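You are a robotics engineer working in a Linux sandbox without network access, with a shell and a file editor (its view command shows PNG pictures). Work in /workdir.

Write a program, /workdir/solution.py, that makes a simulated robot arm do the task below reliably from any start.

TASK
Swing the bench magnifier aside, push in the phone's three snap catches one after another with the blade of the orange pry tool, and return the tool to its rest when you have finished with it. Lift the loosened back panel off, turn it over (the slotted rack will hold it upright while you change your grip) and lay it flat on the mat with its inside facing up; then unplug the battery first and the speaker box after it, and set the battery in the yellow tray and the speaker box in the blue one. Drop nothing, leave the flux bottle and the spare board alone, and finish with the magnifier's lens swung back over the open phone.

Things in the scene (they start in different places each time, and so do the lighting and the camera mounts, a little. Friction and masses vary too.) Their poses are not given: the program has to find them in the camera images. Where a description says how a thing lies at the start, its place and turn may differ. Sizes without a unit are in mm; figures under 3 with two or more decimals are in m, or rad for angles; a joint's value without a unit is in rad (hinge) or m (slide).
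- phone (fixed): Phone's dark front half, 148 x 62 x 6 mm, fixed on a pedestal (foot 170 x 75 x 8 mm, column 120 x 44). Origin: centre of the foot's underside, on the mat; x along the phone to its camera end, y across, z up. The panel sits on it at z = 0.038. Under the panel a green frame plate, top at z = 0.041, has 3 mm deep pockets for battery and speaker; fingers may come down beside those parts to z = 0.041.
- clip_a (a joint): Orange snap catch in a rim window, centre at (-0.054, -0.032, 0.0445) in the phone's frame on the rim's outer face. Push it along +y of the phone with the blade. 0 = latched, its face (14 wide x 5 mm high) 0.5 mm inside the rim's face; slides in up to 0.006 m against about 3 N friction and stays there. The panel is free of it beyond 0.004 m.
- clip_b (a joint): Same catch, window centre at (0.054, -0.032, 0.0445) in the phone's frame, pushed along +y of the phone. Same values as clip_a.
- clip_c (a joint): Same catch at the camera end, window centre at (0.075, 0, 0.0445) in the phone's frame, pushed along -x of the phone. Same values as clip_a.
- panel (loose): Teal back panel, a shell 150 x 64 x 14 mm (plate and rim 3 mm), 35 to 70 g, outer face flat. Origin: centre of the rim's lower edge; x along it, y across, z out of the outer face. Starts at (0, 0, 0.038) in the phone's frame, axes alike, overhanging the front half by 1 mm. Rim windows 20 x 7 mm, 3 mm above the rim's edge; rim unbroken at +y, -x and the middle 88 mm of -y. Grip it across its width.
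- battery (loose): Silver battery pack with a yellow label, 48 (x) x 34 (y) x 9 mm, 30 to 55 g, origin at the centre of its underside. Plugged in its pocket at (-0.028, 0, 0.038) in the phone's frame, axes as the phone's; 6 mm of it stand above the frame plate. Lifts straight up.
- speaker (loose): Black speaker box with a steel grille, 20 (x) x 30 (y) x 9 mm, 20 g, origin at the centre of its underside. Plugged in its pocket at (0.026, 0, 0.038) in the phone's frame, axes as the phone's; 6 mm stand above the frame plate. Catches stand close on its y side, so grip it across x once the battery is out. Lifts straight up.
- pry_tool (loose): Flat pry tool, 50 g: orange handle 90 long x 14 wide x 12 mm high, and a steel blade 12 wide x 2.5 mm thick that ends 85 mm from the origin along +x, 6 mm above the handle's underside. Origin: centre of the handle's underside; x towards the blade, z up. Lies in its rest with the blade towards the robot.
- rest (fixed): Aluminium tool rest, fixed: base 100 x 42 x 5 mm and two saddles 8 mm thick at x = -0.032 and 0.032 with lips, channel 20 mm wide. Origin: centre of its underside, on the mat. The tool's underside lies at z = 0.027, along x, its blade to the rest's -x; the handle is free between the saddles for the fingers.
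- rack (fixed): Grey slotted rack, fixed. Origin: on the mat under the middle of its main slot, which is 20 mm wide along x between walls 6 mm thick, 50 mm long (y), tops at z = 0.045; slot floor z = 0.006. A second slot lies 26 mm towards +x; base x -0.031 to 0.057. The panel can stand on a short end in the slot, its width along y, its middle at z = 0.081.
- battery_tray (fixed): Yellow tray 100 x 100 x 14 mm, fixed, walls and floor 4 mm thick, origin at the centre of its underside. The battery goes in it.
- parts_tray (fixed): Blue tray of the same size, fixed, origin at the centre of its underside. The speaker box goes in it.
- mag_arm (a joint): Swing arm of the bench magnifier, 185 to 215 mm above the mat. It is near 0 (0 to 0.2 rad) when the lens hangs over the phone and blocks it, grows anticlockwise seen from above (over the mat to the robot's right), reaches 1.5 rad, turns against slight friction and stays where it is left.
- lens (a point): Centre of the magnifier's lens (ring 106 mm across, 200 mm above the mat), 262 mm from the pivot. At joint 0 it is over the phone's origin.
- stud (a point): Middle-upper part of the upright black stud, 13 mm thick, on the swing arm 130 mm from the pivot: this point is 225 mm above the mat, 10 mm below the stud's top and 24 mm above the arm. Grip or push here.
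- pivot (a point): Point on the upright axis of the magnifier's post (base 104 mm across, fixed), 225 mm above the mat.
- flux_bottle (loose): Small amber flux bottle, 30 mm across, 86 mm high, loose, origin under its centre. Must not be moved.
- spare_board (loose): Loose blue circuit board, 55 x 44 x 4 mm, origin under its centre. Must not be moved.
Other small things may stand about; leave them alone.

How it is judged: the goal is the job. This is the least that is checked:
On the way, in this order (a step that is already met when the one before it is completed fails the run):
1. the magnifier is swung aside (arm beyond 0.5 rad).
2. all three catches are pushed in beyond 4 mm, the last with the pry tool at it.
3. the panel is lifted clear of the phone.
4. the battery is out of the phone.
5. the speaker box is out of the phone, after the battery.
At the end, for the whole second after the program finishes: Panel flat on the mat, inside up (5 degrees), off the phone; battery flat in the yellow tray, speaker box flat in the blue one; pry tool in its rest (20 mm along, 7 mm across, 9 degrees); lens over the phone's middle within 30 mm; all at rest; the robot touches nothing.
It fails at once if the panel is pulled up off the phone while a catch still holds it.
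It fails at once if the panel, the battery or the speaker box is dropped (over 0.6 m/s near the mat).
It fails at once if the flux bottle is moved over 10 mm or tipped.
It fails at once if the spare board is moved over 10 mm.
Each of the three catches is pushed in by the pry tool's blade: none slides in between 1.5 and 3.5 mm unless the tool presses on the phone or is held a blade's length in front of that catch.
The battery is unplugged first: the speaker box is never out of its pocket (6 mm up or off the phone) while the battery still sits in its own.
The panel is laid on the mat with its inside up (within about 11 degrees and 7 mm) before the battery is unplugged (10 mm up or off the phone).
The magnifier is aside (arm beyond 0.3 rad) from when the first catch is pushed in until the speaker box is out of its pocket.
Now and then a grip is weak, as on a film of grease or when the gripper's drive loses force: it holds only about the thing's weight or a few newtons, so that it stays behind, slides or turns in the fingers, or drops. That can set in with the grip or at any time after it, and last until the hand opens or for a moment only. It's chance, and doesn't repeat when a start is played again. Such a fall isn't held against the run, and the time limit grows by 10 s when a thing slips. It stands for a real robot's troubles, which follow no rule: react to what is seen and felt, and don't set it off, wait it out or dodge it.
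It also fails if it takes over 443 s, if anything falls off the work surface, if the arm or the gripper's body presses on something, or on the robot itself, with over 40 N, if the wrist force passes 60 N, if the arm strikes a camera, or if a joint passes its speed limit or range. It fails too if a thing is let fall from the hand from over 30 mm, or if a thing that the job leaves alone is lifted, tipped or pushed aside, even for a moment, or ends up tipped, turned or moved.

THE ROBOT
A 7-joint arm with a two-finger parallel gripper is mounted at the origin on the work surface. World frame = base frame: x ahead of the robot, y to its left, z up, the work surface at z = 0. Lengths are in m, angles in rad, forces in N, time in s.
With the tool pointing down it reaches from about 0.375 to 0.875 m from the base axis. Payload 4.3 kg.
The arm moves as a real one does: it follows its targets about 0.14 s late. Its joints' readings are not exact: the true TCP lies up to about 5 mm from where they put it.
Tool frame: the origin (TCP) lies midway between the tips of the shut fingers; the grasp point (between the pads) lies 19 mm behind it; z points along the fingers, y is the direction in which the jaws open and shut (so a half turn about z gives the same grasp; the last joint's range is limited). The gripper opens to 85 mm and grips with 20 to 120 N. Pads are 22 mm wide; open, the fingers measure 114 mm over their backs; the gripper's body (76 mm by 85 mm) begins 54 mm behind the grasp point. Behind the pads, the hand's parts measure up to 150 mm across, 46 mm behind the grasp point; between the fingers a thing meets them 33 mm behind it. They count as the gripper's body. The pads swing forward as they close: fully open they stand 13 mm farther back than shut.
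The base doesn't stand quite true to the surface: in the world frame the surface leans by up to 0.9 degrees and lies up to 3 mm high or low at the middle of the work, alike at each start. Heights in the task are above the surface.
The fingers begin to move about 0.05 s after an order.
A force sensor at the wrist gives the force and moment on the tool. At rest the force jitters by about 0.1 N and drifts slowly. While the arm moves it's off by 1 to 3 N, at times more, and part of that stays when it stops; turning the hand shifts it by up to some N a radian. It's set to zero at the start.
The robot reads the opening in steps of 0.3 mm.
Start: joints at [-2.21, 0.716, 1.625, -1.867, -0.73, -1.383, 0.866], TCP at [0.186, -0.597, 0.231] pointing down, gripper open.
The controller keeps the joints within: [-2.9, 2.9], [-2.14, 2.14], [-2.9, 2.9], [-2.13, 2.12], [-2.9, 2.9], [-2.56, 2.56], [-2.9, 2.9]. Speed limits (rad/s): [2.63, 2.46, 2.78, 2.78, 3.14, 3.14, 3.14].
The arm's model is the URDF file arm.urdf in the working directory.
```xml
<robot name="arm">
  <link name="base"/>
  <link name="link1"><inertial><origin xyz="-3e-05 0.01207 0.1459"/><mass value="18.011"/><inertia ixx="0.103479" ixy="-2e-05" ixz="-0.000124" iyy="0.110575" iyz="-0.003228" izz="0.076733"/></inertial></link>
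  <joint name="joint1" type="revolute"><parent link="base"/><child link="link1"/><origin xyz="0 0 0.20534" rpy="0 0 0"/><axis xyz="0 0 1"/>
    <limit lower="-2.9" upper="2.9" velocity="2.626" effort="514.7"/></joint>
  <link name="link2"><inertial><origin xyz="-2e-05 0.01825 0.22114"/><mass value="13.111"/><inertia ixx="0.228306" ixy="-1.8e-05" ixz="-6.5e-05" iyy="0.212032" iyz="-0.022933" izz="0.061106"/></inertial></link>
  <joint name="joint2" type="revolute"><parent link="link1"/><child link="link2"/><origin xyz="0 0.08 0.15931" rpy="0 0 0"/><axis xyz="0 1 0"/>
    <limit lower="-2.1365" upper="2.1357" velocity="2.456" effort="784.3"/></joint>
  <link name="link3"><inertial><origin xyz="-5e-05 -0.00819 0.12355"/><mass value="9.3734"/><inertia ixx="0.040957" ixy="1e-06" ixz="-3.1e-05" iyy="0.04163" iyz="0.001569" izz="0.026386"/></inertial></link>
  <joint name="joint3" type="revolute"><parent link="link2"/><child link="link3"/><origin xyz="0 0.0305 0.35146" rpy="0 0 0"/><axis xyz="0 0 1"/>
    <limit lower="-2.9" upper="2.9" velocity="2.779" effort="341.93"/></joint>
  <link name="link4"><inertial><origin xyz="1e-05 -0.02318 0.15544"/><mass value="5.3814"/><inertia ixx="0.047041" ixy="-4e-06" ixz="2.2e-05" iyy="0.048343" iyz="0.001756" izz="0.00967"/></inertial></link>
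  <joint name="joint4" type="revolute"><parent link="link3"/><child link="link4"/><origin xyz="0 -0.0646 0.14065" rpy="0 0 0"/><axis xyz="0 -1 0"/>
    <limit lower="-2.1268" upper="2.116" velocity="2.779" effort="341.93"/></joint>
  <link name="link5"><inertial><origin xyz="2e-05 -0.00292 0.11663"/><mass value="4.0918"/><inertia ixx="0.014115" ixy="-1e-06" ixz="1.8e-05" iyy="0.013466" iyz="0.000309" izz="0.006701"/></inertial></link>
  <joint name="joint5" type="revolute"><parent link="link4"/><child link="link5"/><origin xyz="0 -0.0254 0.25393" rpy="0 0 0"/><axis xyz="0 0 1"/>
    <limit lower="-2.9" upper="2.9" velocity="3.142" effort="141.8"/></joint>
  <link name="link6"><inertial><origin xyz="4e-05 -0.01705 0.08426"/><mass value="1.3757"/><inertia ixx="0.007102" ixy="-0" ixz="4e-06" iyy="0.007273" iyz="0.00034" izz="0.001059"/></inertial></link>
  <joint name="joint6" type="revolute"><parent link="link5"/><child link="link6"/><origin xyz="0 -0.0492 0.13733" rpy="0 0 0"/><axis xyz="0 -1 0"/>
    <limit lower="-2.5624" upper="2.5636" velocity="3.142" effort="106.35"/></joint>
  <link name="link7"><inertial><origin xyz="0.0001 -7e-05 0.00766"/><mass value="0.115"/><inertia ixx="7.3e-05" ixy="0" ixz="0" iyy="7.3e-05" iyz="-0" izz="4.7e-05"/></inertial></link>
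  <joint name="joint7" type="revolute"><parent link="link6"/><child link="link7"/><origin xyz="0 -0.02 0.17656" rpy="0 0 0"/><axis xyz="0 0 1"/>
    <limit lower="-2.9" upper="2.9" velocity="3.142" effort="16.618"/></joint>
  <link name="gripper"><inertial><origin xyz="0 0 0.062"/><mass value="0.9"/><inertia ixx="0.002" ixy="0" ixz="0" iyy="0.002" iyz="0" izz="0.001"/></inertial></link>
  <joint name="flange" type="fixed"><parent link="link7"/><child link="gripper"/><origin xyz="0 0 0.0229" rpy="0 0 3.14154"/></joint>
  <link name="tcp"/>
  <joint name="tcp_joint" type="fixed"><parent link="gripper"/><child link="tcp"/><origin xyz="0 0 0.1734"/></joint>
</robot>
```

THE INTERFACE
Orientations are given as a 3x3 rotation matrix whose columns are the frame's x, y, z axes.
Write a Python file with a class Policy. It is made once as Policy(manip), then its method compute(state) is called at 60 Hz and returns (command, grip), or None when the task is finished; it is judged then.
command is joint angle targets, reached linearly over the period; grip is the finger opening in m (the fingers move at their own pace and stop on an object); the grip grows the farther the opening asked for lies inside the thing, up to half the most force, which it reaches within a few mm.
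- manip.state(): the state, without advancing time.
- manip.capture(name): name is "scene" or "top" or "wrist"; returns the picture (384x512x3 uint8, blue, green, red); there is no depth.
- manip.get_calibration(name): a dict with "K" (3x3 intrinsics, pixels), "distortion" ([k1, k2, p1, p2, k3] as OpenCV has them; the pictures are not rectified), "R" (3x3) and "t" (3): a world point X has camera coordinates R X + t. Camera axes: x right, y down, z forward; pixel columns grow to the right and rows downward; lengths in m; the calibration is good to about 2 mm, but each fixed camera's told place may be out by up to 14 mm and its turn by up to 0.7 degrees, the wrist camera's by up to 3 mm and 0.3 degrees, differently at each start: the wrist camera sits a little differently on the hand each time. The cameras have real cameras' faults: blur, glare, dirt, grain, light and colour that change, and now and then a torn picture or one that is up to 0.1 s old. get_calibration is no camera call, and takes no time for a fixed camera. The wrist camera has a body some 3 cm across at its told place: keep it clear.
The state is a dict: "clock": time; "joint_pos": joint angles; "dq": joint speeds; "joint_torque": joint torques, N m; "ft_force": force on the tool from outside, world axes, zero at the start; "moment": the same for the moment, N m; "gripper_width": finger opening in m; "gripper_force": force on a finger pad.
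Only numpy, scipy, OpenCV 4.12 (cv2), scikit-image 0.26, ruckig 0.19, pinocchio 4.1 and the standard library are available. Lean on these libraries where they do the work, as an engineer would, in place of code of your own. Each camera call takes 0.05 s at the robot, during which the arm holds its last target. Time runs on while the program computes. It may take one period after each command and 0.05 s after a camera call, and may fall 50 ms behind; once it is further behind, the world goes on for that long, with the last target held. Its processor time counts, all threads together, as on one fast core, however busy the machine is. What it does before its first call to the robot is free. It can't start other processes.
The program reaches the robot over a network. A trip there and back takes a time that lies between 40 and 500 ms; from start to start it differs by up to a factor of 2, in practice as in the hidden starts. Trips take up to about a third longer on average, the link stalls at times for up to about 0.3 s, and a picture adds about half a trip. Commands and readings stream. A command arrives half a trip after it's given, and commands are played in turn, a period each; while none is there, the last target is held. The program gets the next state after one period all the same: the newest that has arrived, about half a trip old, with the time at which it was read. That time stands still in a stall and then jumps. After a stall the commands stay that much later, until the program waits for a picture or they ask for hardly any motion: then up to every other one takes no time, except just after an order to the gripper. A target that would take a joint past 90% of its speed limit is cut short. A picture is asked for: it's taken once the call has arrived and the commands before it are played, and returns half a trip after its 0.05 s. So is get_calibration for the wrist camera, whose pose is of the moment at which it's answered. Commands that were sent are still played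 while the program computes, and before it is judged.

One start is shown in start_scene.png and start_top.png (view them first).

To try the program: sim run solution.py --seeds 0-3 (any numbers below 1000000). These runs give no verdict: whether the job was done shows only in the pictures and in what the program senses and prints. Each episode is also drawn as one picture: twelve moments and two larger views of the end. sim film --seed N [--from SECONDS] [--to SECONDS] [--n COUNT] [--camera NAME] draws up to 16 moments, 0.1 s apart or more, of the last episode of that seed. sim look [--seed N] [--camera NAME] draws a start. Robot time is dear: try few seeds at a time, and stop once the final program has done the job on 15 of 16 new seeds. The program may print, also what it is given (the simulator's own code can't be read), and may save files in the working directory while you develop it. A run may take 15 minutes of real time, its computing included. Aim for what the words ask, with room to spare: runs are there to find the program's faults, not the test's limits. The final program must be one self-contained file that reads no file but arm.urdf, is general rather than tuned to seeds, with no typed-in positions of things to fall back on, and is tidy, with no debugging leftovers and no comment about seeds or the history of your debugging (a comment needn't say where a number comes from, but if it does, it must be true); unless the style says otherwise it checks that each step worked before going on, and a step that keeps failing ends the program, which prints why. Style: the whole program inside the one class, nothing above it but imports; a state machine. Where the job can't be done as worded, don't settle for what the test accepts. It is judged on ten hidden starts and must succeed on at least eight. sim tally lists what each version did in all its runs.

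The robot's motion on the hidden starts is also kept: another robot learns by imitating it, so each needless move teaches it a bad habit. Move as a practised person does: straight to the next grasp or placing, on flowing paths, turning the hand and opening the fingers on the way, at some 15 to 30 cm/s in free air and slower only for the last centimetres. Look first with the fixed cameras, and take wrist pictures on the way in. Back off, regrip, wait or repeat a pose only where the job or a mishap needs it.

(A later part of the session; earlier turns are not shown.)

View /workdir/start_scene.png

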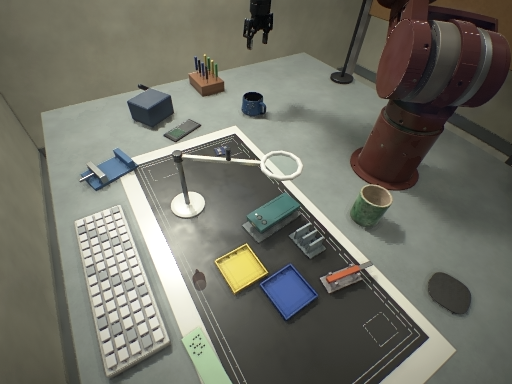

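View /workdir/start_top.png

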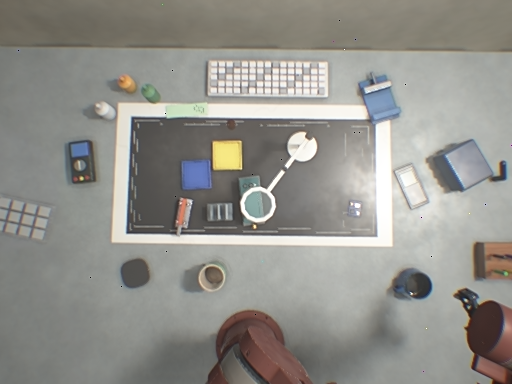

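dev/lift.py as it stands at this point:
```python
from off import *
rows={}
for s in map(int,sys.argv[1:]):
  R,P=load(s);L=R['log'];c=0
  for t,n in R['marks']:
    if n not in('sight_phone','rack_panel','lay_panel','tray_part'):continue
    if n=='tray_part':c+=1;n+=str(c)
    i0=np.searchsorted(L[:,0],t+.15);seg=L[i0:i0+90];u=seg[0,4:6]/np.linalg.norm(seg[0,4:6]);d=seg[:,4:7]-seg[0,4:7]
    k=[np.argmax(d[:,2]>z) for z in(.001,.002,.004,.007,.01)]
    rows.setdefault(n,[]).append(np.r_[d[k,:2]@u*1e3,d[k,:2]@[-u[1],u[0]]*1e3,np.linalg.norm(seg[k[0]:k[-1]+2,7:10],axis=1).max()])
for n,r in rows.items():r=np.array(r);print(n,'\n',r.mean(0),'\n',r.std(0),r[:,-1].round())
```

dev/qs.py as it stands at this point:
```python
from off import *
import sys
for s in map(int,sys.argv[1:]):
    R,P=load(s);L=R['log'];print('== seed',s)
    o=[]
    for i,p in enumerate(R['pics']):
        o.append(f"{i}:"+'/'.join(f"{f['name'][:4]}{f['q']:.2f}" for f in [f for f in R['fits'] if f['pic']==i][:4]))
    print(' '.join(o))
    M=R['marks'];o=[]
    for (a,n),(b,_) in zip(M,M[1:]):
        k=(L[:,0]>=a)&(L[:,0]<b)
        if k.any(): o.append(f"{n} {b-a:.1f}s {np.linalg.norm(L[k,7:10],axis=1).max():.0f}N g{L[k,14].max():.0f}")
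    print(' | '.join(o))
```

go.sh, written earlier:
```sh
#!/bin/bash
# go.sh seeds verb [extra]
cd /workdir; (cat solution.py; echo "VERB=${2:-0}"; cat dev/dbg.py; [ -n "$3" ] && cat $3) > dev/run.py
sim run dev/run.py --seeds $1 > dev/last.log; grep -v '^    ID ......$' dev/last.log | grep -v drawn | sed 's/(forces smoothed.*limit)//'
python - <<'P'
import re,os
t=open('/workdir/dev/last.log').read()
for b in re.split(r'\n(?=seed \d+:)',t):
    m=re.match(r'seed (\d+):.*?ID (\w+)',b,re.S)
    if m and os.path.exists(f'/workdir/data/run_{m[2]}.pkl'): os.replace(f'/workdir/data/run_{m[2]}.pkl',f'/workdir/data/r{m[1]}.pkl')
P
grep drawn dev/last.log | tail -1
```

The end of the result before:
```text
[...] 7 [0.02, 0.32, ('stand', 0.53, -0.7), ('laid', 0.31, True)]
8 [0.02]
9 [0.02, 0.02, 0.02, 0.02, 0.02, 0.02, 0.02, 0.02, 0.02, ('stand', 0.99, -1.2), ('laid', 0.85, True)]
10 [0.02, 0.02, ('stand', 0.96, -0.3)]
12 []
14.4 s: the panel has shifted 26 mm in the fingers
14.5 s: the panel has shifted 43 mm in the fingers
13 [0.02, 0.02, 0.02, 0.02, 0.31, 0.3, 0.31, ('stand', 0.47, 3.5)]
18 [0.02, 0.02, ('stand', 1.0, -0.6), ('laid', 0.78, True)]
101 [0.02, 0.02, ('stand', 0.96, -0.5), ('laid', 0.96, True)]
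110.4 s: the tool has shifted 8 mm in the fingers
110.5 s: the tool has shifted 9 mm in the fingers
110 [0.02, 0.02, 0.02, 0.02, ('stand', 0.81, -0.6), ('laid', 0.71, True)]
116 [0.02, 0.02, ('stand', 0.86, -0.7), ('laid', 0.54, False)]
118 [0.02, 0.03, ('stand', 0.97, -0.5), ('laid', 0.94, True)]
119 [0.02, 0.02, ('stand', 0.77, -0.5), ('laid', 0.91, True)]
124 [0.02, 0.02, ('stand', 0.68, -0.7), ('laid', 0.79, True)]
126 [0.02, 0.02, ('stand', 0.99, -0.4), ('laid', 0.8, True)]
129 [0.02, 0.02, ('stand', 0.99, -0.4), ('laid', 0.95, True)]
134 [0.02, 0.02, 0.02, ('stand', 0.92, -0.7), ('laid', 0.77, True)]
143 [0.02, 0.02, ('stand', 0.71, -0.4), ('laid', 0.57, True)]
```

```bash
cd /workdir/dev; cat t10.py; cat kin2.py | head -80
```

```text
from off import *
import glob,re
for s in sorted(int(re.findall(r'r(\d+)\.pkl',f)[0]) for f in glob.glob('data/r[0-9]*.pkl')):
    R,P=load(s);o=[]
    for i,p in enumerate(R['pics']):
        v=P.make_view(p['im'],p['hand'],p['opening']);P.poses=dict(p['poses'])
        if p['held']:
            P.held,P.in_hand,P.sure,P.opening,P.state=p['held'],p['in_hand'],True,p['opening'],{'clock':s+i/10};t=time.time();P.check_held(v);o.append(round(time.time()-t,2))
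        elif p['state']=='rack_panel':
            T,q=P.fit_standing(p['poses']['panel'],v);o.append(('stand',round(float(q),2),np.degrees(T[2,2]).round(1).item()))
        elif p['state']=='lay_panel':
            T,q=P.fit(P.shapes['panel'],p['poses']['panel'],v,P.LEVEL);o.append(('laid',round(float(q),2),bool(P.looks_right('panel',T,v))))
    print(s,o)
"""Kinematic dry run of the whole job on surveyed layouts (perception stubbed)."""
from off import *
import multiprocessing as mp
A=pickle.load(open('dev/L72.pkl','rb'))
class K(Policy):
    def survey(s):
        s.q=np.array(s.state['joint_pos']);s.at=s.way(s.hand_pose(s.q));s.at[6]=s.q[2]
        s.poses=dict(s.L['poses']);s.surveyed=dict(s.poses);s.mat=s.L['mat'];s.cameras=s.L['cameras'];yield
        return 'swing_aside'
    def look(s):
        yield from s.settle();return None
    def locate(s,*a,**k):return True
    def check_held(s,v):pass
    def confirm(s,n):
        yield from s.settle();return True
    def fit_standing(s,p,v):return p,1
    def press(s,a,f,i):
        for d in np.linspace(-.003,.0065,60):yield from s.step_to(a+d*f)
        return .0065
    def plan_push(s,w):
        r=super().plan_push(w);s.slant=round(np.degrees(s.wrap(np.arctan2(r[1][1],r[1][0])-s.yaw(w))));return r
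    def grip(s,n,w):
        s.state['gripper_force']=25;s.f=25
        yield from super().grip(n,w)
def run(seed):
    P=K(None);P.L=A[seed];P.f=0;q=np.array(P.L['q']);hist=[q]*5;f=q.copy();t=0;worst={};slow=0;zmax=0
    while True:
        st=dict(clock=t,joint_pos=f.copy(),dq=(hist[-5]-f)/.08,ft_force=np.zeros(3),gripper_force=25,gripper_width=P.opening+.0005)
        c=time.process_time();r=P.compute(st);slow=max(slow,time.process_time()-c)
        if r is None:break
        t+=1/60;hist.append(r[0]);f=f+(hist[-5]-f)*(1/60/.08)
        if int(t*60)%3==0:
            w=P.way(P.hand_pose(f));fast=np.linalg.norm((P.hand_pose(hist[-5])-P.hand_pose(f))[:3,3])/.08>.1
            for n in P.poses:
                if n==P.held or(n=='magnifier' and P.state_name.startswith(('swing','with'))):continue
                if n!='bottle' and not fast: continue
                b=P.obstacles(*[m for m in P.poses if m!=n]);b=(b[0][:-5],b[1][:-5])
                d=P.clearance([w],b,P.opening)[0]*1e3
                if d<worst.get(n,(99,))[0]:worst[n]=(round(d),P.state_name)
    return seed,P.state_name,round(t),round(slow,2),getattr(P,'slant',None),{k:v for k,v in worst.items() if v[0]<(16 if k in('bottle','magnifier') else 3)}
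if __name__=='__main__':
    with mp.Pool(4) as p:
        for r in p.imap(run,list(map(int,sys.argv[1:])) or list(A)):print(*r,flush=True)
```

```bash
cd /workdir/dev; sed -i 's/def check_held(s,v):pass/def check_held(s,v):return True/' kin2.py; grep -n "check_held" kin3.py; OMP_NUM_THREADS=1 python kin2.py 2>&1 | awk '{print $2}' | sort | uniq -c; ./go.sh 134,118 0; python lift.py 134 118
```

```text
     72 done
seed 134: ran (105.42 s, 1.24 s of it while the program computed)
  peaks : {'wrist_N': 20.37, 'joint_speed': 0.6}
  printed:
    16.4 s: the grip on the tool slackened
    17.4 s: the tool slipped out of the fingers
    31.0 s: the tool needs a fresh grip
    32.7 s: the grip on the tool slackened
    40.9 s: the tool needs a fresh grip
    ID 7003f4 END done
seed 118: ran (90.67 s, 1.23 s of it while the program computed)
  peaks : {'wrist_N': 31.7, 'joint_speed': 0.6}
  printed:
    42.5 s: the grip on the panel slackened
    43.3 s: the panel slipped out of the fingers
    ID cc58e5 END done
2 run
seed 134 drawn, picture: /workdir/pics/film_118_134.png
sight_phone 
 [ 0.21  0.22  0.19  0.18 -0.02  0.08 -0.19 -1.14 -1.9  -2.32  2.62] 
 [0.25 0.32 0.38 0.42 0.42 0.82 0.9  1.17 1.1  1.12 1.28] [2. 2. 5. 2.]
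rack_panel 
 [ 0.85  1.28  1.74  1.68  1.53  0.21  0.22 -0.11 -0.38 -0.61 14.22] 
 [ 0.15  0.17  0.46  0.65  0.62  0.04  0.08  0.17  0.2   0.23 11.38] [ 2. 11. 29.]
lay_panel 
 [0.61 1.16 1.48 1.05 0.67 0.77 0.91 0.94 0.79 0.72 1.62] 
 [0.12 0.17 0.2  0.1  0.03 0.   0.07 0.04 0.18 0.31 0.26] [1. 2.]
tray_part1 
 [-0.16 -0.52 -0.96 -1.24 -1.21 -0.02 -0.36 -0.7  -1.06 -1.15  1.93] 
 [0.17 0.3  0.47 0.52 0.51 0.13 0.05 0.   0.26 0.51 0.45] [2. 1.]
tray_part2 
 [ 0.39  0.38  0.32  0.14 -0.35  0.01 -0.46 -1.19 -2.32 -2.77  1.64] 
 [0.1  0.1  0.08 0.15 0.35 0.1  0.15 0.19 0.07 0.14 0.11] [2. 2.]
```

```bash
cd /workdir/dev; python qs.py 134 118; cat lift.py; ls -t ../pics | head -4
```

View /workdir/pics/film_118_134.png

```text
== seed 134
0:hand0.96/hand0.96 1:magn0.83/phon0.62 2:magn0.83 3:tool0.83 4:tool0.84/tool0.87/tool0.94/tool0.89 5:tool0.60/tool0.52/tool0.65/tool0.64 6:tool0.49/tool0.40/tool0.94/tool0.90 7:tool0.84/tool0.89/tool0.87/tool0.93 8:tool0.75 9:phon1.00/bott0.19/tool0.81/tool0.89 10:tool0.86/tool0.90/tool0.90 11:tool0.76/tool0.77/tool0.76/tool0.75 12:tool0.73 13:phon0.97/bott0.19/tool0.79/tool0.88 14:tool0.63 15:rack0.63 16:pane0.86/pane0.83/pane0.83 17:stan0.90 18:pane0.79 19:yell0.81 20:blue0.80 21:magn0.81 22:magn0.84
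swing_aside 10.4s 6N g2 | take_tool 5.7s 5N g10 | sight_phone 1.3s 12N g25 | recover 0.7s 3N g0 | search 8.1s 3N g0 | take_tool 2.3s 8N g8 | return_tool 2.5s 18N g21 | take_tool 1.3s 3N g4 | sight_phone 3.0s 11N g25 | return_tool 5.5s 2N g16 | take_tool 1.3s 3N g4 | sight_phone 3.0s 11N g25 | push_catch 4.1s 7N g25 | push_catch 4.3s 17N g25 | push_catch 5.0s 15N g25 | return_tool 3.7s 18N g24 | sight_rack 2.4s 3N g0 | take_panel 3.0s 7N g8 | rack_panel 6.2s 16N g25 | regrip_panel 2.7s 3N g9 | lay_panel 4.4s 6N g19 | take_part 3.6s 12N g11 | tray_part 3.3s 21N g20 | take_part 3.0s 4N g6 | tray_part 3.7s 9N g19 | swing_back 8.0s 4N g2 | withdraw 1.2s 2N g0
== seed 118
0:hand0.93/hand0.92 1:magn0.68/phon0.55 2:magn0.74 3:tool0.94 4:phon0.99/bott0.38/tool0.95/tool1.00 5:tool0.74 6:rack0.81 7:pane1.00/stan0.00/stan0.13/pane0.79 8:pane0.99/stan0.00/stan0.12/pane0.78 9:pane0.96/pane0.99/pane0.99 10:pane0.80/pane0.78/pane0.78/pane0.71 11:stan0.92 12:pane0.87 13:yell0.81 14:blue0.90 15:magn0.73 16:magn0.73
swing_aside 9.9s 4N g1 | take_tool 6.1s 7N g10 | sight_phone 3.1s 16N g25 | push_catch 4.2s 7N g24 | push_catch 4.6s 16N g24 | push_catch 5.1s 15N g24 | return_tool 4.0s 14N g24 | sight_rack 2.5s 2N g0 | take_panel 2.4s 20N g8 | rack_panel 1.4s 28N g25 | recover 1.0s 3N g0 | search 3.8s 3N g0 | take_panel 2.6s 6N g4 | rack_panel 7.2s 29N g28 | regrip_panel 2.8s 3N g0 | lay_panel 3.9s 6N g21 | take_part 3.5s 28N g10 | tray_part 3.8s 32N g20 | take_part 3.3s 6N g10 | tray_part 4.2s 10N g19 | swing_back 8.4s 4N g2 | withdraw 1.2s 1N g0
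from off import *
rows={}
for s in map(int,sys.argv[1:]):
  R,P=load(s);L=R['log'];c=0
  for t,n in R['marks']:
    if n not in('sight_phone','rack_panel','lay_panel','tray_part'):continue
    if n=='tray_part':c+=1;n+=str(c)
    i0=np.searchsorted(L[:,0],t+.15);seg=L[i0:i0+90];u=seg[0,4:6]/np.linalg.norm(seg[0,4:6]);d=seg[:,4:7]-seg[0,4:7]
    k=[np.argmax(d[:,2]>z) for z in(.001,.002,.004,.007,.01)]
    rows.setdefault(n,[]).append(np.r_[d[k,:2]@u*1e3,d[k,:2]@[-u[1],u[0]]*1e3,np.linalg.norm(seg[k[0]:k[-1]+2,7:10],axis=1).max()])
for n,r in rows.items():r=np.array(r);print(n,'\n',r.mean(0),'\n',r.std(0),r[:,-1].round())
film_118_134.png
film_118_118.png
film_116_134.png
film_116_129.png
```

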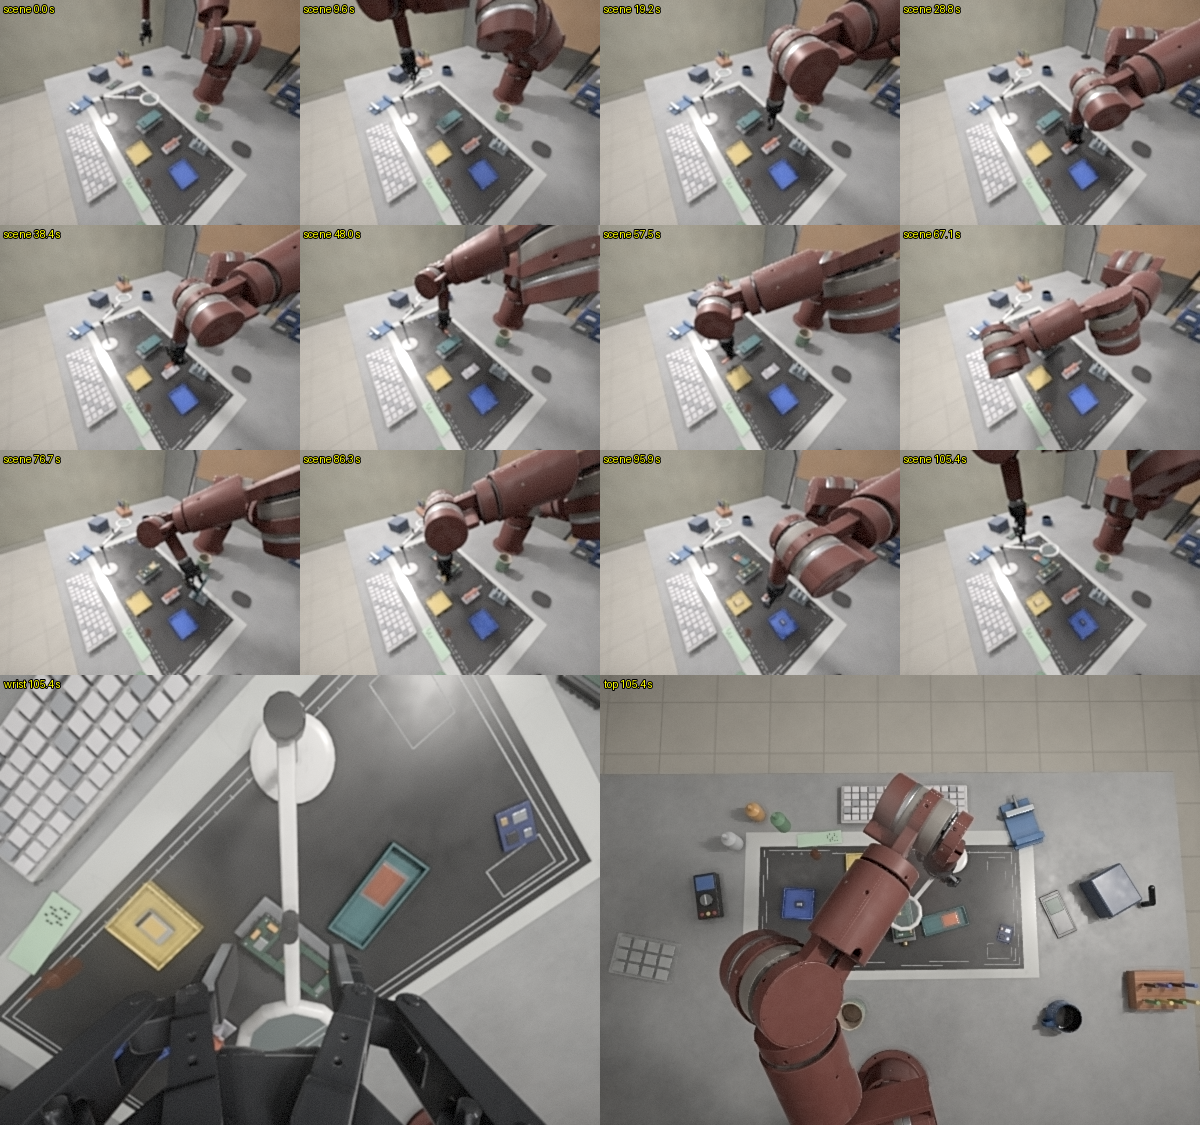

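```bash
cd /workdir/dev; cat off.py | head -60; cat dbg.py; python - <<'EOF'
from off import *
R,P=load(118);L=R['log']
print(R['marks'])
np.set_printoptions(precision=4,suppress=True,linewidth=200)
for t,n in R['marks']:
    if n=='rack_panel':
        i=np.searchsorted(L[:,0],t-.6)
        print(n,t)
        for r in L[i:i+130:3]: print(r)
EOF
```

```text
import sys,os,pickle,time;os.chdir('/workdir');sys.path[:0]=['/workdir','/workdir/dev']
import numpy as np,cv2
import patch
from sol_dbg import Policy
from mont import mont
from plot import plot
np.set_printoptions(precision=2,suppress=True,linewidth=170)
def load(s):
    R=pickle.load(open(f'data/r{s}.pkl','rb'));P=Policy(None)
    for k in('cameras','wrist','mount','poses','surveyed','mat'):setattr(P,k,R[k])
    return R,P
def overlay(im,f,sc=1):
    im=cv2.resize(im,None,fx=sc,fy=sc,interpolation=cv2.INTER_CUBIC)
    for F in f:
        for p,g,sh in zip(F['uv'],F['good'],F['shown']):
            if abs(p).max()<2000: cv2.circle(im,tuple(map(int,(p+.5)*sc)),1 if sc>1 else 0,(0,255,0) if g else (0,0,255) if sh else (255,0,255),-1)
    return im
def sheet(s,fn='dev/m.png',sel=None,sc=1,cols=4):
    R,P=load(s);out=[]
    for i,p in enumerate(R['pics']):
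        if sel and i not in sel: continue
        im=overlay(p['im'],[f for f in R['fits'] if f['pic']==i][-3:],sc);cv2.putText(im,f"{i} {p['t']:.1f} {p['state']}",(5,15),0,.5,(0,200,255),1);out.append(im)
    cv2.imwrite(fn,mont(out,cols))
def curves(s,a=0,b=999,fn='dev/p.png'):
    R,P=load(s);L=R['log'];L=L[(L[:,0]>a)&(L[:,0]<b)]
    v=np.linalg.norm(np.diff(L[:,1:4],axis=0,prepend=L[:1,1:4]),axis=1)*60
    plot(L[:,0],[('cmd',L[:,1:4]),('speed',v),('err',np.clip(L[:,4:7]-L[:,1:4],-.004,.004)),('F',L[:,7:10]),('M',L[:,10:13]),('w',L[:,[13,15]]),('gf',L[:,14])],fn,H=200)

import pickle, hashlib, time, os, traceback
_P = Policy
class Policy(_P):
    def __init__(s, m):
        s.log=[]; s.pics=[]; s.fits=[]; s.marks=[]; s.fixed=[]; s.state={'clock':0}
        super().__init__(m)
        real=m.capture
        class M:
            def __getattr__(_,k): return getattr(m,k)
            def capture(_,n):
                im=real(n)
                if n!='wrist': s.fixed.append((n,im))
                return im
        s.manip=M()
    def save(s):
        h=hashlib.md5(np.array(s.cameras['top']['t']).tobytes()).hexdigest()[:6]
        pickle.dump(dict(log=np.array(s.log),pics=s.pics,fits=s.fits,marks=s.marks,fixed=s.fixed,cameras=s.cameras,wrist=s.wrist,mount=s.mount,poses=s.poses,surveyed=s.surveyed,mat=getattr(s,'mat',None)),open(f'/workdir/data/run_{h}.pkl','wb'))
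        return h
    def compute(s, st):
        if hasattr(s,'inject'): s.inject(st)
        try: r=super().compute(st)
        except Exception:
            print('ID',s.save()); raise
        if r is None: print('ID',s.save(),'END',s.state_name)
        else:
            if hasattr(s,'tamper'): r=s.tamper(r)
            s.log.append(np.r_[st['clock'],s.hand_pose(s.q)[:3,3],s.hand_pose(st['joint_pos'])[:3,3],st['ft_force'],st['moment'],st['gripper_width'],st['gripper_force'],r[1],s.q])
            if not hasattr(s,'hid'): s.hid=s.save(); print('ID',s.hid)
            if np.linalg.norm(st['ft_force'])>35 and not hasattr(s,'sv'): s.sv=s.save()
        return r
    def enter(s,n):
        s.marks.append((s.state['clock'],n))
        if n in('recover','search','rack_panel','swing_back'): s.save()
        if VERB: print(f"{s.state['clock']:.1f} -> {n}")
        super().enter(n)
    def make_view(s,picture,hand,opening=None):
        s.pics.append(dict(t=s.state['clock'],state=s.state_name,im=picture,hand=hand,opening=opening,poses=dict(s.poses),held=s.held,in_hand=s.in_hand))
        return super().make_view(picture,hand,opening)
    def fit(s,shape,pose,view,sigma,*a,**k):
        p,q=super().fit(shape,pose,view,sigma,*a,**k)
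        n=[k for k,v in s.shapes.items() if v[0] is shape[0]] or ['standing'];n=n[0] if n else '?'
        d=np.linalg.inv(pose)@p
        s.fits.append(dict(pic=len(s.pics)-1,name=n,pose=p,q=q,start=pose,**s.last))
        if VERB: print(f'   fit {n} q={q:.2f} at',(p[:3,3]*1e3).round(1),'d',(d[:3,3]*1e3).round(1),np.degrees(pin.log3(d[:3,:3].copy())).round(1),s.last['swell'].round(1))
        return p,q
[(0, 'survey'), (0.0, 'swing_aside'), (9.9167, 'take_tool'), (15.9833, 'sight_phone'), (19.0667, 'push_catch'), (23.275, 'push_catch'), (27.9083, 'push_catch'), (32.9917, 'return_tool'), (37.0417, 'sight_rack'), (39.4917, 'take_panel'), (41.9083, 'rack_panel'), (43.3333, 'recover'), (44.325, 'search'), (48.1083, 'take_panel'), (50.6833, 'rack_panel'), (57.8667, 'regrip_panel'), (60.625, 'lay_panel'), (64.525, 'take_part'), (68.0583, 'tray_part'), (71.9083, 'take_part'), (75.175, 'tray_part'), (79.3417, 'swing_back'), (87.7583, 'withdraw'), (88.9583, 'done')]
rack_panel 41.9083
[41.3167  0.4933 -0.1044  0.0445  0.4936 -0.1032  0.0524  0.3115 -0.1648 -0.4339 -0.0617 -0.4647 -0.005   0.0851  0.      0.067   0.1054  1.5803 -1.     -0.7659  0.8204 -1.9146 -0.4219]
[41.3667  0.4933 -0.1044  0.0445  0.493  -0.1032  0.0504  0.3752 -0.1598  0.0155 -0.0777 -0.4716  0.0211  0.0851  0.      0.0649  0.1054  1.5803 -1.     -0.7659  0.8204 -1.9146 -0.4219]
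[41.4083  0.4933 -0.1044  0.0445  0.4927 -0.1033  0.0487  0.1064  0.286   0.7835 -0.0726 -0.4845  0.0155  0.0851  0.      0.0635  0.1054  1.5803 -1.     -0.7659  0.8204 -1.9146 -0.4219]
[41.4667  0.4933 -0.1044  0.0445  0.4923 -0.1034  0.0467  0.185   0.3206  0.0507 -0.0909 -0.4919  0.0059  0.0851  0.      0.0628  0.1054  1.5803 -1.     -0.7659  0.8204 -1.9146 -0.4219]
[41.5167  0.4933 -0.1044  0.0445  0.492  -0.1034  0.0456  0.5338  0.1366 -0.3009 -0.1011 -0.4901  0.0154  0.0851  0.      0.0628  0.1054  1.5803 -1.     -0.7659  0.8204 -1.9146 -0.4219]
[41.5583  0.4933 -0.1044  0.0445  0.4918 -0.1034  0.0451  0.3662  0.1005  0.3034 -0.1051 -0.4909  0.0093  0.0851  0.      0.0628  0.1054  1.5803 -1.     -0.7659  0.8204 -1.9146 -0.4219]
[41.5917  0.4933 -0.1044  0.0445  0.4918 -0.1035  0.0449  0.2107 -0.0951  0.089  -0.1011 -0.4863  0.0197  0.084   0.      0.0628  0.1054  1.5803 -1.     -0.7659  0.8204 -1.9146 -0.4219]
[41.6667  0.4933 -0.1044  0.0445  0.4919 -0.1035  0.0448 -0.0267  0.1628  0.1079 -0.1013 -0.4879  0.0226  0.0765  0.      0.0628  0.1054  1.5803 -1.     -0.7659  0.8204 -1.9146 -0.4219]
[41.7083  0.4933 -0.1044  0.0445  0.4921 -0.1035  0.0448  0.2562 -0.1201  0.0389 -0.0989 -0.4797  0.0216  0.0727  0.      0.0628  0.1054  1.5803 -1.     -0.7659  0.8204 -1.9146 -0.4219]
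[41.7583  0.4933 -0.1044  0.0445  0.4924 -0.1035  0.0447  0.2529  0.1427 -0.0833 -0.0844 -0.4781  0.0188  0.0693  0.      0.0628  0.1054  1.5803 -1.     -0.7659  0.8204 -1.9146 -0.4219]
[41.8167  0.4933 -0.1044  0.0445  0.4928 -0.1034  0.0446  0.2491  0.3285  0.4435 -0.0746 -0.4882  0.0068  0.0662  0.      0.0628  0.1054  1.5803 -1.     -0.7659  0.8204 -1.9146 -0.4219]
[41.8583  0.4933 -0.1044  0.0445  0.4931 -0.1034  0.0446  0.2382 -0.09    0.5236 -0.1519 -0.4231  0.0759  0.0645  0.3122  0.0628  0.1054  1.5803 -1.     -0.7659  0.8204 -1.9146 -0.4219]
[ 41.8917   0.4933  -0.1044   0.0445   0.4932  -0.1036   0.0447   0.3457 -16.8439  10.7567  -2.4368   0.8848   2.2043   0.0638   8.232    0.0628   0.1054   1.5803  -1.      -0.7659   0.8204  -1.9146
  -0.4219]
[ 41.975    0.4933  -0.1044   0.0445   0.4933  -0.1036   0.0447   5.0932 -14.7918  23.4282  -1.9161   1.8609   1.8853   0.0635  23.95     0.0628   0.1054   1.5802  -1.      -0.7659   0.8204  -1.9146
  -0.4219]
[ 42.0083   0.4932  -0.1044   0.0445   0.4933  -0.1036   0.0447   5.2168 -13.5921  23.2762  -1.7586   1.8831   1.7467   0.0635  24.1464   0.0628   0.1054   1.5802  -1.      -0.7659   0.8203  -1.9146
  -0.4219]
[ 42.075    0.4932  -0.1044   0.0447   0.4933  -0.1036   0.0447   4.7281 -13.6731  23.5528  -1.7789   1.9358   1.7712   0.0635  24.1768   0.0628   0.1055   1.58    -1.      -0.7662   0.8202  -1.9146
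  -0.422 ]
[ 42.1083   0.4931  -0.1043   0.0449   0.4933  -0.1036   0.0447   4.6683 -13.6585  23.4026  -1.7671   1.9276   1.7657   0.0635  24.1782   0.0628   0.1057   1.5795  -1.      -0.7667   0.8199  -1.9147
  -0.4223]
[ 42.175    0.493   -0.1043   0.0454   0.4933  -0.1036   0.0447   4.7579 -13.6011  23.6647  -1.774    1.9369   1.768    0.0635  24.1807   0.0628   0.106    1.5788  -1.      -0.7675   0.8195  -1.9148
  -0.4227]
[ 42.225    0.4928  -0.1043   0.0461   0.4933  -0.1036   0.0447   4.8694 -13.5658  23.3324  -1.7775   1.9363   1.7763   0.0635  24.181    0.0628   0.1064   1.5777  -1.      -0.7686   0.8188  -1.915
  -0.4232]
[ 42.2583   0.4926  -0.1042   0.047    0.4933  -0.1036   0.0447   4.801  -13.7657  23.5877  -1.776    1.9384   1.7722   0.0635  24.1813   0.0628   0.1068   1.5763  -1.      -0.7698   0.818   -1.9155
  -0.4238]
[ 42.3      0.4925  -0.1042   0.0482   0.4933  -0.1036   0.0447   4.8973 -13.8629  23.5088  -1.7796   1.9318   1.7793   0.0635  24.1815   0.0628   0.1072   1.5746  -1.      -0.771    0.8169  -1.9162
  -0.4243]
[ 42.3667   0.4924  -0.1042   0.0497   0.4933  -0.1036   0.0447   4.5137 -13.6151  23.7141  -1.7787   1.9382   1.7655   0.0635  24.182    0.0628   0.1075   1.5725  -1.      -0.7721   0.8156  -1.9172
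  -0.4249]
[ 42.4083   0.4923  -0.1042   0.0516   0.4933  -0.1036   0.0446   0.7097 -13.7653   0.0085  -1.8912  -0.303    1.7626   0.0631  23.8553   0.0628   0.1078   1.5699  -1.      -0.7731   0.814   -1.9188
  -0.4254]
[42.4667  0.4923 -0.1042  0.0542  0.4934 -0.1037  0.0444 -1.8419 -8.8821  2.3004 -1.2272  0.0574  1.163   0.0631 24.9155  0.0628  0.1081  1.5663 -1.     -0.7741  0.8118 -1.921  -0.426 ]
[42.5167  0.4923 -0.1041  0.0577  0.4934 -0.1037  0.0444 -1.5723 -8.0245 -0.6874 -1.144  -0.3211  1.0495  0.0638 10.1021  0.0628  0.1086  1.5614 -1.     -0.7758  0.8091 -1.9238 -0.4267]
[42.5417  0.4924 -0.1038  0.0624  0.4934 -0.1037  0.0444 -1.273  -7.9853 -0.7374 -1.1571 -0.3443  1.0649  0.0638  7.9017  0.0628  0.1097  1.5532 -1.     -0.7804  0.8067 -1.9255 -0.4265]
[42.6167  0.4927 -0.1028  0.0687  0.4934 -0.1037  0.0444 -1.4584 -7.8468 -0.4979 -1.1424 -0.3314  1.0519  0.0638  6.512   0.0628  0.1126  1.5393 -1.     -0.7919  0.8061 -1.9234 -0.4241]
[42.6667  0.4931 -0.1008  0.0766  0.4934 -0.1037  0.0444 -1.525  -7.8596 -0.7325 -1.1435 -0.3354  1.0538  0.0638  6.3921  0.0628  0.1181  1.5173 -1.     -0.814   0.8087 -1.9146 -0.4177]
[42.725   0.4937 -0.0974  0.0862  0.4934 -0.1037  0.0444 -1.3177 -8.0885 -0.5177 -1.146  -0.3252  1.0569  0.0638  6.3318  0.0628  0.1272  1.486  -1.     -0.8483  0.8151 -1.8972 -0.4061]
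[42.7667  0.4945 -0.0927  0.0971  0.4934 -0.1037  0.0444 -1.3627 -7.9192 -0.3705 -1.1444 -0.3306  1.0525  0.0638  6.3258  0.0628  0.14    1.446  -1.     -0.8939  0.8247 -1.8709 -0.3887]
[42.825   0.4954 -0.087   0.1089  0.4935 -0.1037  0.0445 -1.4689 -8.5911 -0.7773 -1.2389 -0.3304  1.1421  0.0638  6.3024  0.0628  0.1562  1.3994 -1.     -0.9475  0.8358 -1.8373 -0.3656]
[ 42.875    0.4962  -0.0807   0.1212   0.4937  -0.1037   0.0448  -1.736  -11.3253  -0.6354  -1.6059  -0.2868   1.4947   0.0638   6.2688   0.0628   0.1753   1.349   -1.      -1.0046   0.8462  -1.7988
  -0.3375]
[ 42.9083   0.497   -0.0743   0.1337   0.4939  -0.1037   0.0452  -2.3421 -12.9367  -0.568   -1.8457  -0.2588   1.7058   0.0638   6.6417   0.0628   0.1971   1.2972  -1.      -1.0616   0.8544  -1.7574
  -0.3048]
[42.975   0.4977 -0.0678  0.1462  0.4947 -0.1038  0.0468 -0.5391 -7.6241 -0.5413 -1.075  -0.3579  0.9803  0.0641  3.7731  0.0628  0.2215  1.2449 -1.     -1.1168  0.8594 -1.7137 -0.2675]
[43.      0.4984 -0.0614  0.1584  0.4951 -0.104   0.0476 -0.0853 -4.2893 -0.9175 -0.6105 -0.4177  0.527   0.0641  2.0285  0.0628  0.2489  1.1927 -1.     -1.1701  0.8611 -1.6675 -0.2252]
[43.075   0.499  -0.0549  0.1697  0.4959 -0.1043  0.0515  0.2914 -0.0986 -1.3091 -0.0855 -0.5676 -0.0066  0.0635  3.4106  0.0628  0.2798  1.1416 -1.     -1.2219  0.8601 -1.6176 -0.1779]
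[43.125   0.4996 -0.0485  0.179   0.4954 -0.1044  0.0563  0.4186 -0.236  -0.4519 -0.0838 -0.5192  0.0007  0.0628  0.      0.0628  0.3137  1.0942 -1.     -1.2715  0.8571 -1.5644 -0.1271]
[43.175   0.5    -0.0435  0.1847  0.4946 -0.1039  0.0627  1.4817  0.4758 -1.2835 -0.0995 -0.5489  0.0374  0.0628  0.      0.0628  0.3434  1.0594 -1.     -1.3104  0.8538 -1.5186 -0.0839]
[43.225   0.5003 -0.0399  0.1878  0.4934 -0.1022  0.0711  0.7492  0.502  -1.6016 -0.0868 -0.5076  0.0034  0.0628  0.      0.0628  0.3657  1.0366 -1.     -1.3376  0.8511 -1.4845 -0.052 ]
[43.2667  0.5004 -0.0379  0.1892  0.4931 -0.1008  0.0788  0.5948 -0.0661 -0.3355 -0.1048 -0.4821  0.0273  0.0628  0.      0.0628  0.3791  1.0243 -1.     -1.3531  0.8494 -1.4642 -0.0331]
[43.325   0.5005 -0.0374  0.1895  0.4941 -0.0976  0.09    0.9686 -0.0772 -2.352  -0.1507 -0.4769  0.0413  0.0628  0.      0.0628  0.3824  1.0213 -1.     -1.3569  0.8489 -1.4592 -0.0283]
[43.3667  0.5005 -0.0374  0.1895  0.4952 -0.0938  0.099  -1.1295 -0.9164 -0.8971 -0.141  -0.4708  0.0127  0.0628  0.      0.0628  0.3824  1.0213 -1.     -1.3569  0.8489 -1.4592 -0.0283]
[43.4167  0.5005 -0.0374  0.1895  0.4962 -0.088   0.1114  0.8614 -1.0597 -1.828  -0.1407 -0.4183  0.0169  0.0628  0.      0.0628  0.3824  1.0213 -1.     -1.3569  0.8489 -1.4592 -0.0283]
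[43.4667  0.5005 -0.0374  0.1895  0.4969 -0.0815  0.125   1.7454 -0.4625 -0.2968 -0.1261 -0.3665  0.0009  0.0628  0.      0.0628  0.3824  1.0213 -1.     -1.3569  0.8489 -1.4592 -0.0283]
rack_panel 50.6833
[50.0833  0.493  -0.1039  0.0445  0.4927 -0.1019  0.0535  0.5655  0.5434  0.5902 -0.1068 -0.4808  0.0068  0.0851  0.      0.0679  0.1066  1.5799 -1.     -0.7675  0.8206 -1.9141 -0.422 ]
[50.1417  0.493  -0.1039  0.0445  0.4921 -0.1018  0.0517  0.0457  0.1161  0.7131 -0.0786 -0.4718 -0.004   0.0851  0.      0.0655  0.1066  1.5799 -1.     -0.7675  0.8206 -1.9141 -0.422 ]
[50.1833  0.493  -0.1039  0.0445  0.4919 -0.1021  0.0501  0.0842  0.0082  0.0425 -0.0812 -0.4696  0.0091  0.0851  0.      0.0638  0.1066  1.5799 -1.     -0.7675  0.8206 -1.9141 -0.422 ]
[50.2417  0.493  -0.1039  0.0445  0.4918 -0.1027  0.0478  0.501  -0.5316 -0.0298 -0.0925 -0.4827  0.0033  0.0851  0.      0.063   0.1066  1.5799 -1.     -0.7675  0.8206 -1.9141 -0.422 ]
[50.2917  0.493  -0.1039  0.0445  0.4919 -0.103   0.0463  0.4657 -0.8482 -0.1999 -0.0897 -0.4912  0.0173  0.0851  0.      0.0628  0.1066  1.5799 -1.     -0.7675  0.8206 -1.9141 -0.422 ]
[50.3333  0.493  -0.1039  0.0445  0.492  -0.1032  0.0454  0.3987 -0.1747 -0.013  -0.0977 -0.4878  0.0056  0.0851  0.      0.0628  0.1066  1.5799 -1.     -0.7675  0.8206 -1.9141 -0.422 ]
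[50.3833  0.493  -0.1039  0.0445  0.4921 -0.1034  0.0448  0.3161 -0.1165  0.1331 -0.0975 -0.4953  0.0073  0.0823  0.      0.0628  0.1066  1.5799 -1.     -0.7675  0.8206 -1.9141 -0.422 ]
[50.425   0.493  -0.1039  0.0445  0.4923 -0.1035  0.0446  0.0344  0.1244  0.1608 -0.0919 -0.4918  0.016   0.0779  0.      0.0628  0.1066  1.5799 -1.     -0.7675  0.8206 -1.9141 -0.422 ]
[50.4833  0.493  -0.1039  0.0445  0.4925 -0.1037  0.0445 -0.0092  0.2765  0.4427 -0.1045 -0.4795  0.0048  0.0727  0.      0.0628  0.1066  1.5799 -1.     -0.7675  0.8206 -1.9141 -0.422 ]
[50.5333  0.493  -0.1039  0.0445  0.4925 -0.1037  0.0444 -0.0818 -0.0469  0.4643 -0.1039 -0.4839  0.0114  0.0696  0.      0.0628  0.1066  1.5799 -1.     -0.7675  0.8206 -1.9141 -0.422 ]
[50.5917  0.493  -0.1039  0.0445  0.4925 -0.1038  0.0444  0.2766 -0.115   0.2863 -0.0958 -0.4878  0.0081  0.0665  0.      0.0628  0.1066  1.5799 -1.     -0.7675  0.8206 -1.9141 -0.422 ]
[50.6417  0.493  -0.1039  0.0445  0.4925 -0.1038  0.0444  0.2709 -0.1215  0.2102 -0.0948 -0.4853  0.0087  0.0645  0.      0.0628  0.1066  1.5799 -1.     -0.7675  0.8206 -1.9141 -0.422 ]
[50.6667  0.493  -0.1039  0.0445  0.4925 -0.1038  0.0444  1.8818  0.0363  5.294  -0.0473 -0.0266  0.0044  0.0638  4.4032  0.0628  0.1066  1.5799 -1.     -0.7675  0.8206 -1.9141 -0.422 ]
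[50.7417  0.493  -0.1039  0.0445  0.4926 -0.1038  0.0445  5.052  -0.378  15.8543  0.0718  0.8554  0.0143  0.0635 24.342   0.0628  0.1066  1.5799 -1.     -0.7675  0.8206 -1.9141 -0.422 ]
[50.7917  0.4929 -0.1039  0.0445  0.4926 -0.1038  0.0445  4.8828 -0.3644 16.2887  0.0803  0.9017  0.0103  0.0631 24.604   0.0628  0.1066  1.5799 -1.     -0.7676  0.8206 -1.9141 -0.4221]
[50.8417  0.4929 -0.1039  0.0447  0.4925 -0.1038  0.0445  5.0018 -0.6509 16.4189  0.0753  0.9034  0.0147  0.0631 24.6091  0.0628  0.1067  1.5797 -1.     -0.7678  0.8204 -1.9141 -0.4222]
[50.8917  0.4928 -0.1039  0.0449  0.4925 -0.1038  0.0445  4.8405 -0.6251 16.2816  0.079   0.9054  0.0117  0.0631 24.61    0.0628  0.1069  1.5792 -1.     -0.7684  0.8202 -1.9142 -0.4224]
[50.9333  0.4927 -0.1038  0.0454  0.4925 -0.1038  0.0445  5.0732 -0.5149 16.5301  0.0749  0.9075  0.0216  0.0631 24.6107  0.0628  0.1071  1.5785 -1.     -0.7692  0.8197 -1.9143 -0.4228]
[50.9667  0.4925 -0.1038  0.0461  0.4925 -0.1038  0.0445  5.0535 -0.3669 16.2755  0.0792  0.9068  0.0201  0.0631 24.6105  0.0628  0.1075  1.5774 -1.     -0.7703  0.8191 -1.9145 -0.4233]
[51.0333  0.4923 -0.1038  0.047   0.4925 -0.1038  0.0445  5.2009 -0.4462 16.3027  0.0725  0.9034  0.0129  0.0631 24.6105  0.0628  0.1079  1.576  -1.     -0.7715  0.8182 -1.9149 -0.4239]
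[51.0833  0.4922 -0.1037  0.0482  0.4925 -0.1038  0.0445  4.908  -0.5131 16.2802  0.0722  0.9049  0.0128  0.0631 24.6107  0.0628  0.1083  1.5743 -1.     -0.7727  0.8171 -1.9157 -0.4245]
[51.1417  0.4921 -0.1037  0.0497  0.4925 -0.1038  0.0445  4.9303 -0.405  16.2286  0.0806  0.9149  0.0175  0.0631 24.6108  0.0628  0.1087  1.5722 -1.     -0.7737  0.8159 -1.9167 -0.425 ]
[51.1917  0.492  -0.1037  0.0516  0.4926 -0.1038  0.0445  4.9    -0.4628 16.5229  0.0736  0.9023  0.0138  0.0631 24.6106  0.0628  0.109   1.5696 -1.     -0.7747  0.8142 -1.9183 -0.4256]
[51.2333  0.492  -0.1037  0.0542  0.4925 -0.1038  0.0445  4.9705 -0.5013 16.1941  0.0701  0.9133  0.0156  0.0631 24.6106  0.0628  0.1093  1.566  -1.     -0.7758  0.812  -1.9205 -0.4262]
[51.2917  0.492  -0.1036  0.0577  0.4925 -0.1038  0.0445  5.0743 -0.5126 16.3888  0.0716  0.9134  0.0172  0.0631 24.6107  0.0628  0.1097  1.561  -1.     -0.7774  0.8093 -1.9232 -0.4268]
[51.3417  0.4921 -0.1033  0.0624  0.4925 -0.1038  0.0445  5.0885 -0.7741 16.2561  0.0698  0.9074  0.0136  0.0631 24.6108  0.0628  0.1108  1.5529 -1.     -0.7821  0.8069 -1.925  -0.4266]
[51.3917  0.4924 -0.1023  0.0687  0.4925 -0.1038  0.0445  5.0106 -0.5532 16.5024  0.0814  0.9061  0.0137  0.0631 24.6106  0.0628  0.1137  1.539  -1.     -0.7936  0.8063 -1.9229 -0.4242]
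[51.4417  0.4928 -0.1003  0.0766  0.4925 -0.1038  0.0445  4.9563 -0.6253 16.3652  0.0769  0.9108  0.0148  0.0631 24.6105  0.0628  0.1192  1.517  -1.     -0.8156  0.8089 -1.9141 -0.4178]
[51.4833  0.4935 -0.0969  0.0862  0.4925 -0.1038  0.0445  4.9143 -0.6209 16.2288  0.0752  0.9121  0.0153  0.0631 24.6109  0.0628  0.1282  1.4856 -1.     -0.8498  0.8153 -1.8967 -0.4062]
[51.5333  0.4942 -0.0922  0.0971  0.4926 -0.1038  0.0445  4.7999 -0.8092 15.8388  0.0502  0.8956  0.0412  0.0631 24.5823  0.0628  0.1409  1.4456 -1.     -0.8954  0.8249 -1.8704 -0.3887]
[51.5917  0.4951 -0.0865  0.1089  0.4927 -0.1038  0.0446 -0.167   0.0366  0.8848 -0.1254 -0.3534  0.0287  0.0631 24.6411  0.0628  0.157   1.399  -1.     -0.9489  0.8361 -1.8369 -0.3656]
[51.6417  0.4959 -0.0803  0.1213  0.4929 -0.1038  0.045   0.0549 -0.2286 -0.43   -0.1003 -0.55    0.0133  0.0631 24.8456  0.0628  0.1761  1.3485 -1.     -1.006   0.8466 -1.7984 -0.3375]
[51.6917  0.4967 -0.0739  0.1337  0.4935 -0.1037  0.0457 -1.1335 -4.1873 -1.3056 -0.6545 -0.4687  0.5961  0.0631 24.8454  0.0628  0.1978  1.2967 -1.     -1.0629  0.8548 -1.757  -0.3048]
[ 51.7417   0.4975  -0.0675   0.1462   0.494   -0.1039   0.0473 -19.0746   3.0816  -4.1439   0.2868   1.5391  -0.1521   0.0631  24.5004   0.0628   0.2221   1.2444  -1.      -1.118    0.8598  -1.7133
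  -0.2674]
[ 51.7833   0.4982  -0.061    0.1585   0.4939  -0.1041   0.0495 -21.6084   2.5781  -6.8285   0.1752   1.5129   0.0981   0.0631  25.9178   0.0628   0.2494   1.1921  -1.      -1.1713   0.8616  -1.6671
  -0.2251]
[51.8333  0.4988 -0.0546  0.1698  0.4937 -0.1046  0.0527 -0.2647 -0.3213 -0.3105 -0.0932 -0.5222 -0.0145  0.0631 27.6441  0.0628  0.2803  1.1409 -1.     -1.2231  0.8605 -1.6172 -0.1778]
[51.8833  0.4994 -0.0481  0.1793  0.4941 -0.1051  0.0565  0.4541 -0.9189 -1.0743 -0.1104 -0.5801  0.0142  0.0631 27.637   0.0628  0.3152  1.0923 -1.     -1.274   0.8575 -1.5625 -0.1256]
[51.9333  0.4999 -0.0415  0.1863  0.4941 -0.1045  0.0621  0.6908 -0.5946 -1.61   -0.1185 -0.61    0.0261  0.0631 27.6361  0.0628  0.3543  1.0476 -1.     -1.3246  0.8531 -1.5021 -0.0688]
[51.9833  0.5005 -0.0349  0.1907  0.4934 -0.1028  0.0699 -0.1446 -0.9069 -0.98   -0.1062 -0.562   0.0012  0.0631 27.6385  0.0628  0.3979  1.0079 -1.     -1.3749  0.8475 -1.4359 -0.0072]
[52.0333  0.501  -0.0284  0.1928  0.4933 -0.1013  0.0787 -0.3429 -0.1824  0.5233 -0.1433 -0.5447  0.0161  0.0631 27.6353  0.0628  0.4458  0.9735 -1.     -1.4242  0.8401 -1.365   0.06  ]
[52.0917  0.5013 -0.022   0.1934  0.4944 -0.098   0.0898  0.4937 -1.3612 -0.6303 -0.1453 -0.534   0.0347  0.0631 27.6313  0.0628  0.4974  0.9443 -1.     -1.4714  0.8298 -1.2918  0.1334]
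[52.1333  0.5016 -0.0157  0.1934  0.4954 -0.0942  0.0988 -0.7312 -1.8581 -1.3588 -0.1562 -0.5277  0.012   0.0631 27.6286  0.0628  0.5517  0.9202 -1.     -1.5149  0.8154 -1.2191  0.2133]
[52.1833  0.5019 -0.0097  0.1933  0.4963 -0.0883  0.1112  0.4003 -1.8083 -1.2217 -0.1616 -0.4673  0.0215  0.0631 27.6266  0.0628  0.6072  0.9013 -1.     -1.5535  0.7965 -1.1499  0.299 ]
[52.2417  0.5021 -0.004   0.1933  0.4969 -0.0807  0.1271  0.8674 -0.1497 -1.3374 -0.1621 -0.3842  0.0109  0.0631 27.6256  0.0628  0.6621  0.8878 -1.     -1.5866  0.7733 -1.0864  0.389 ]
```

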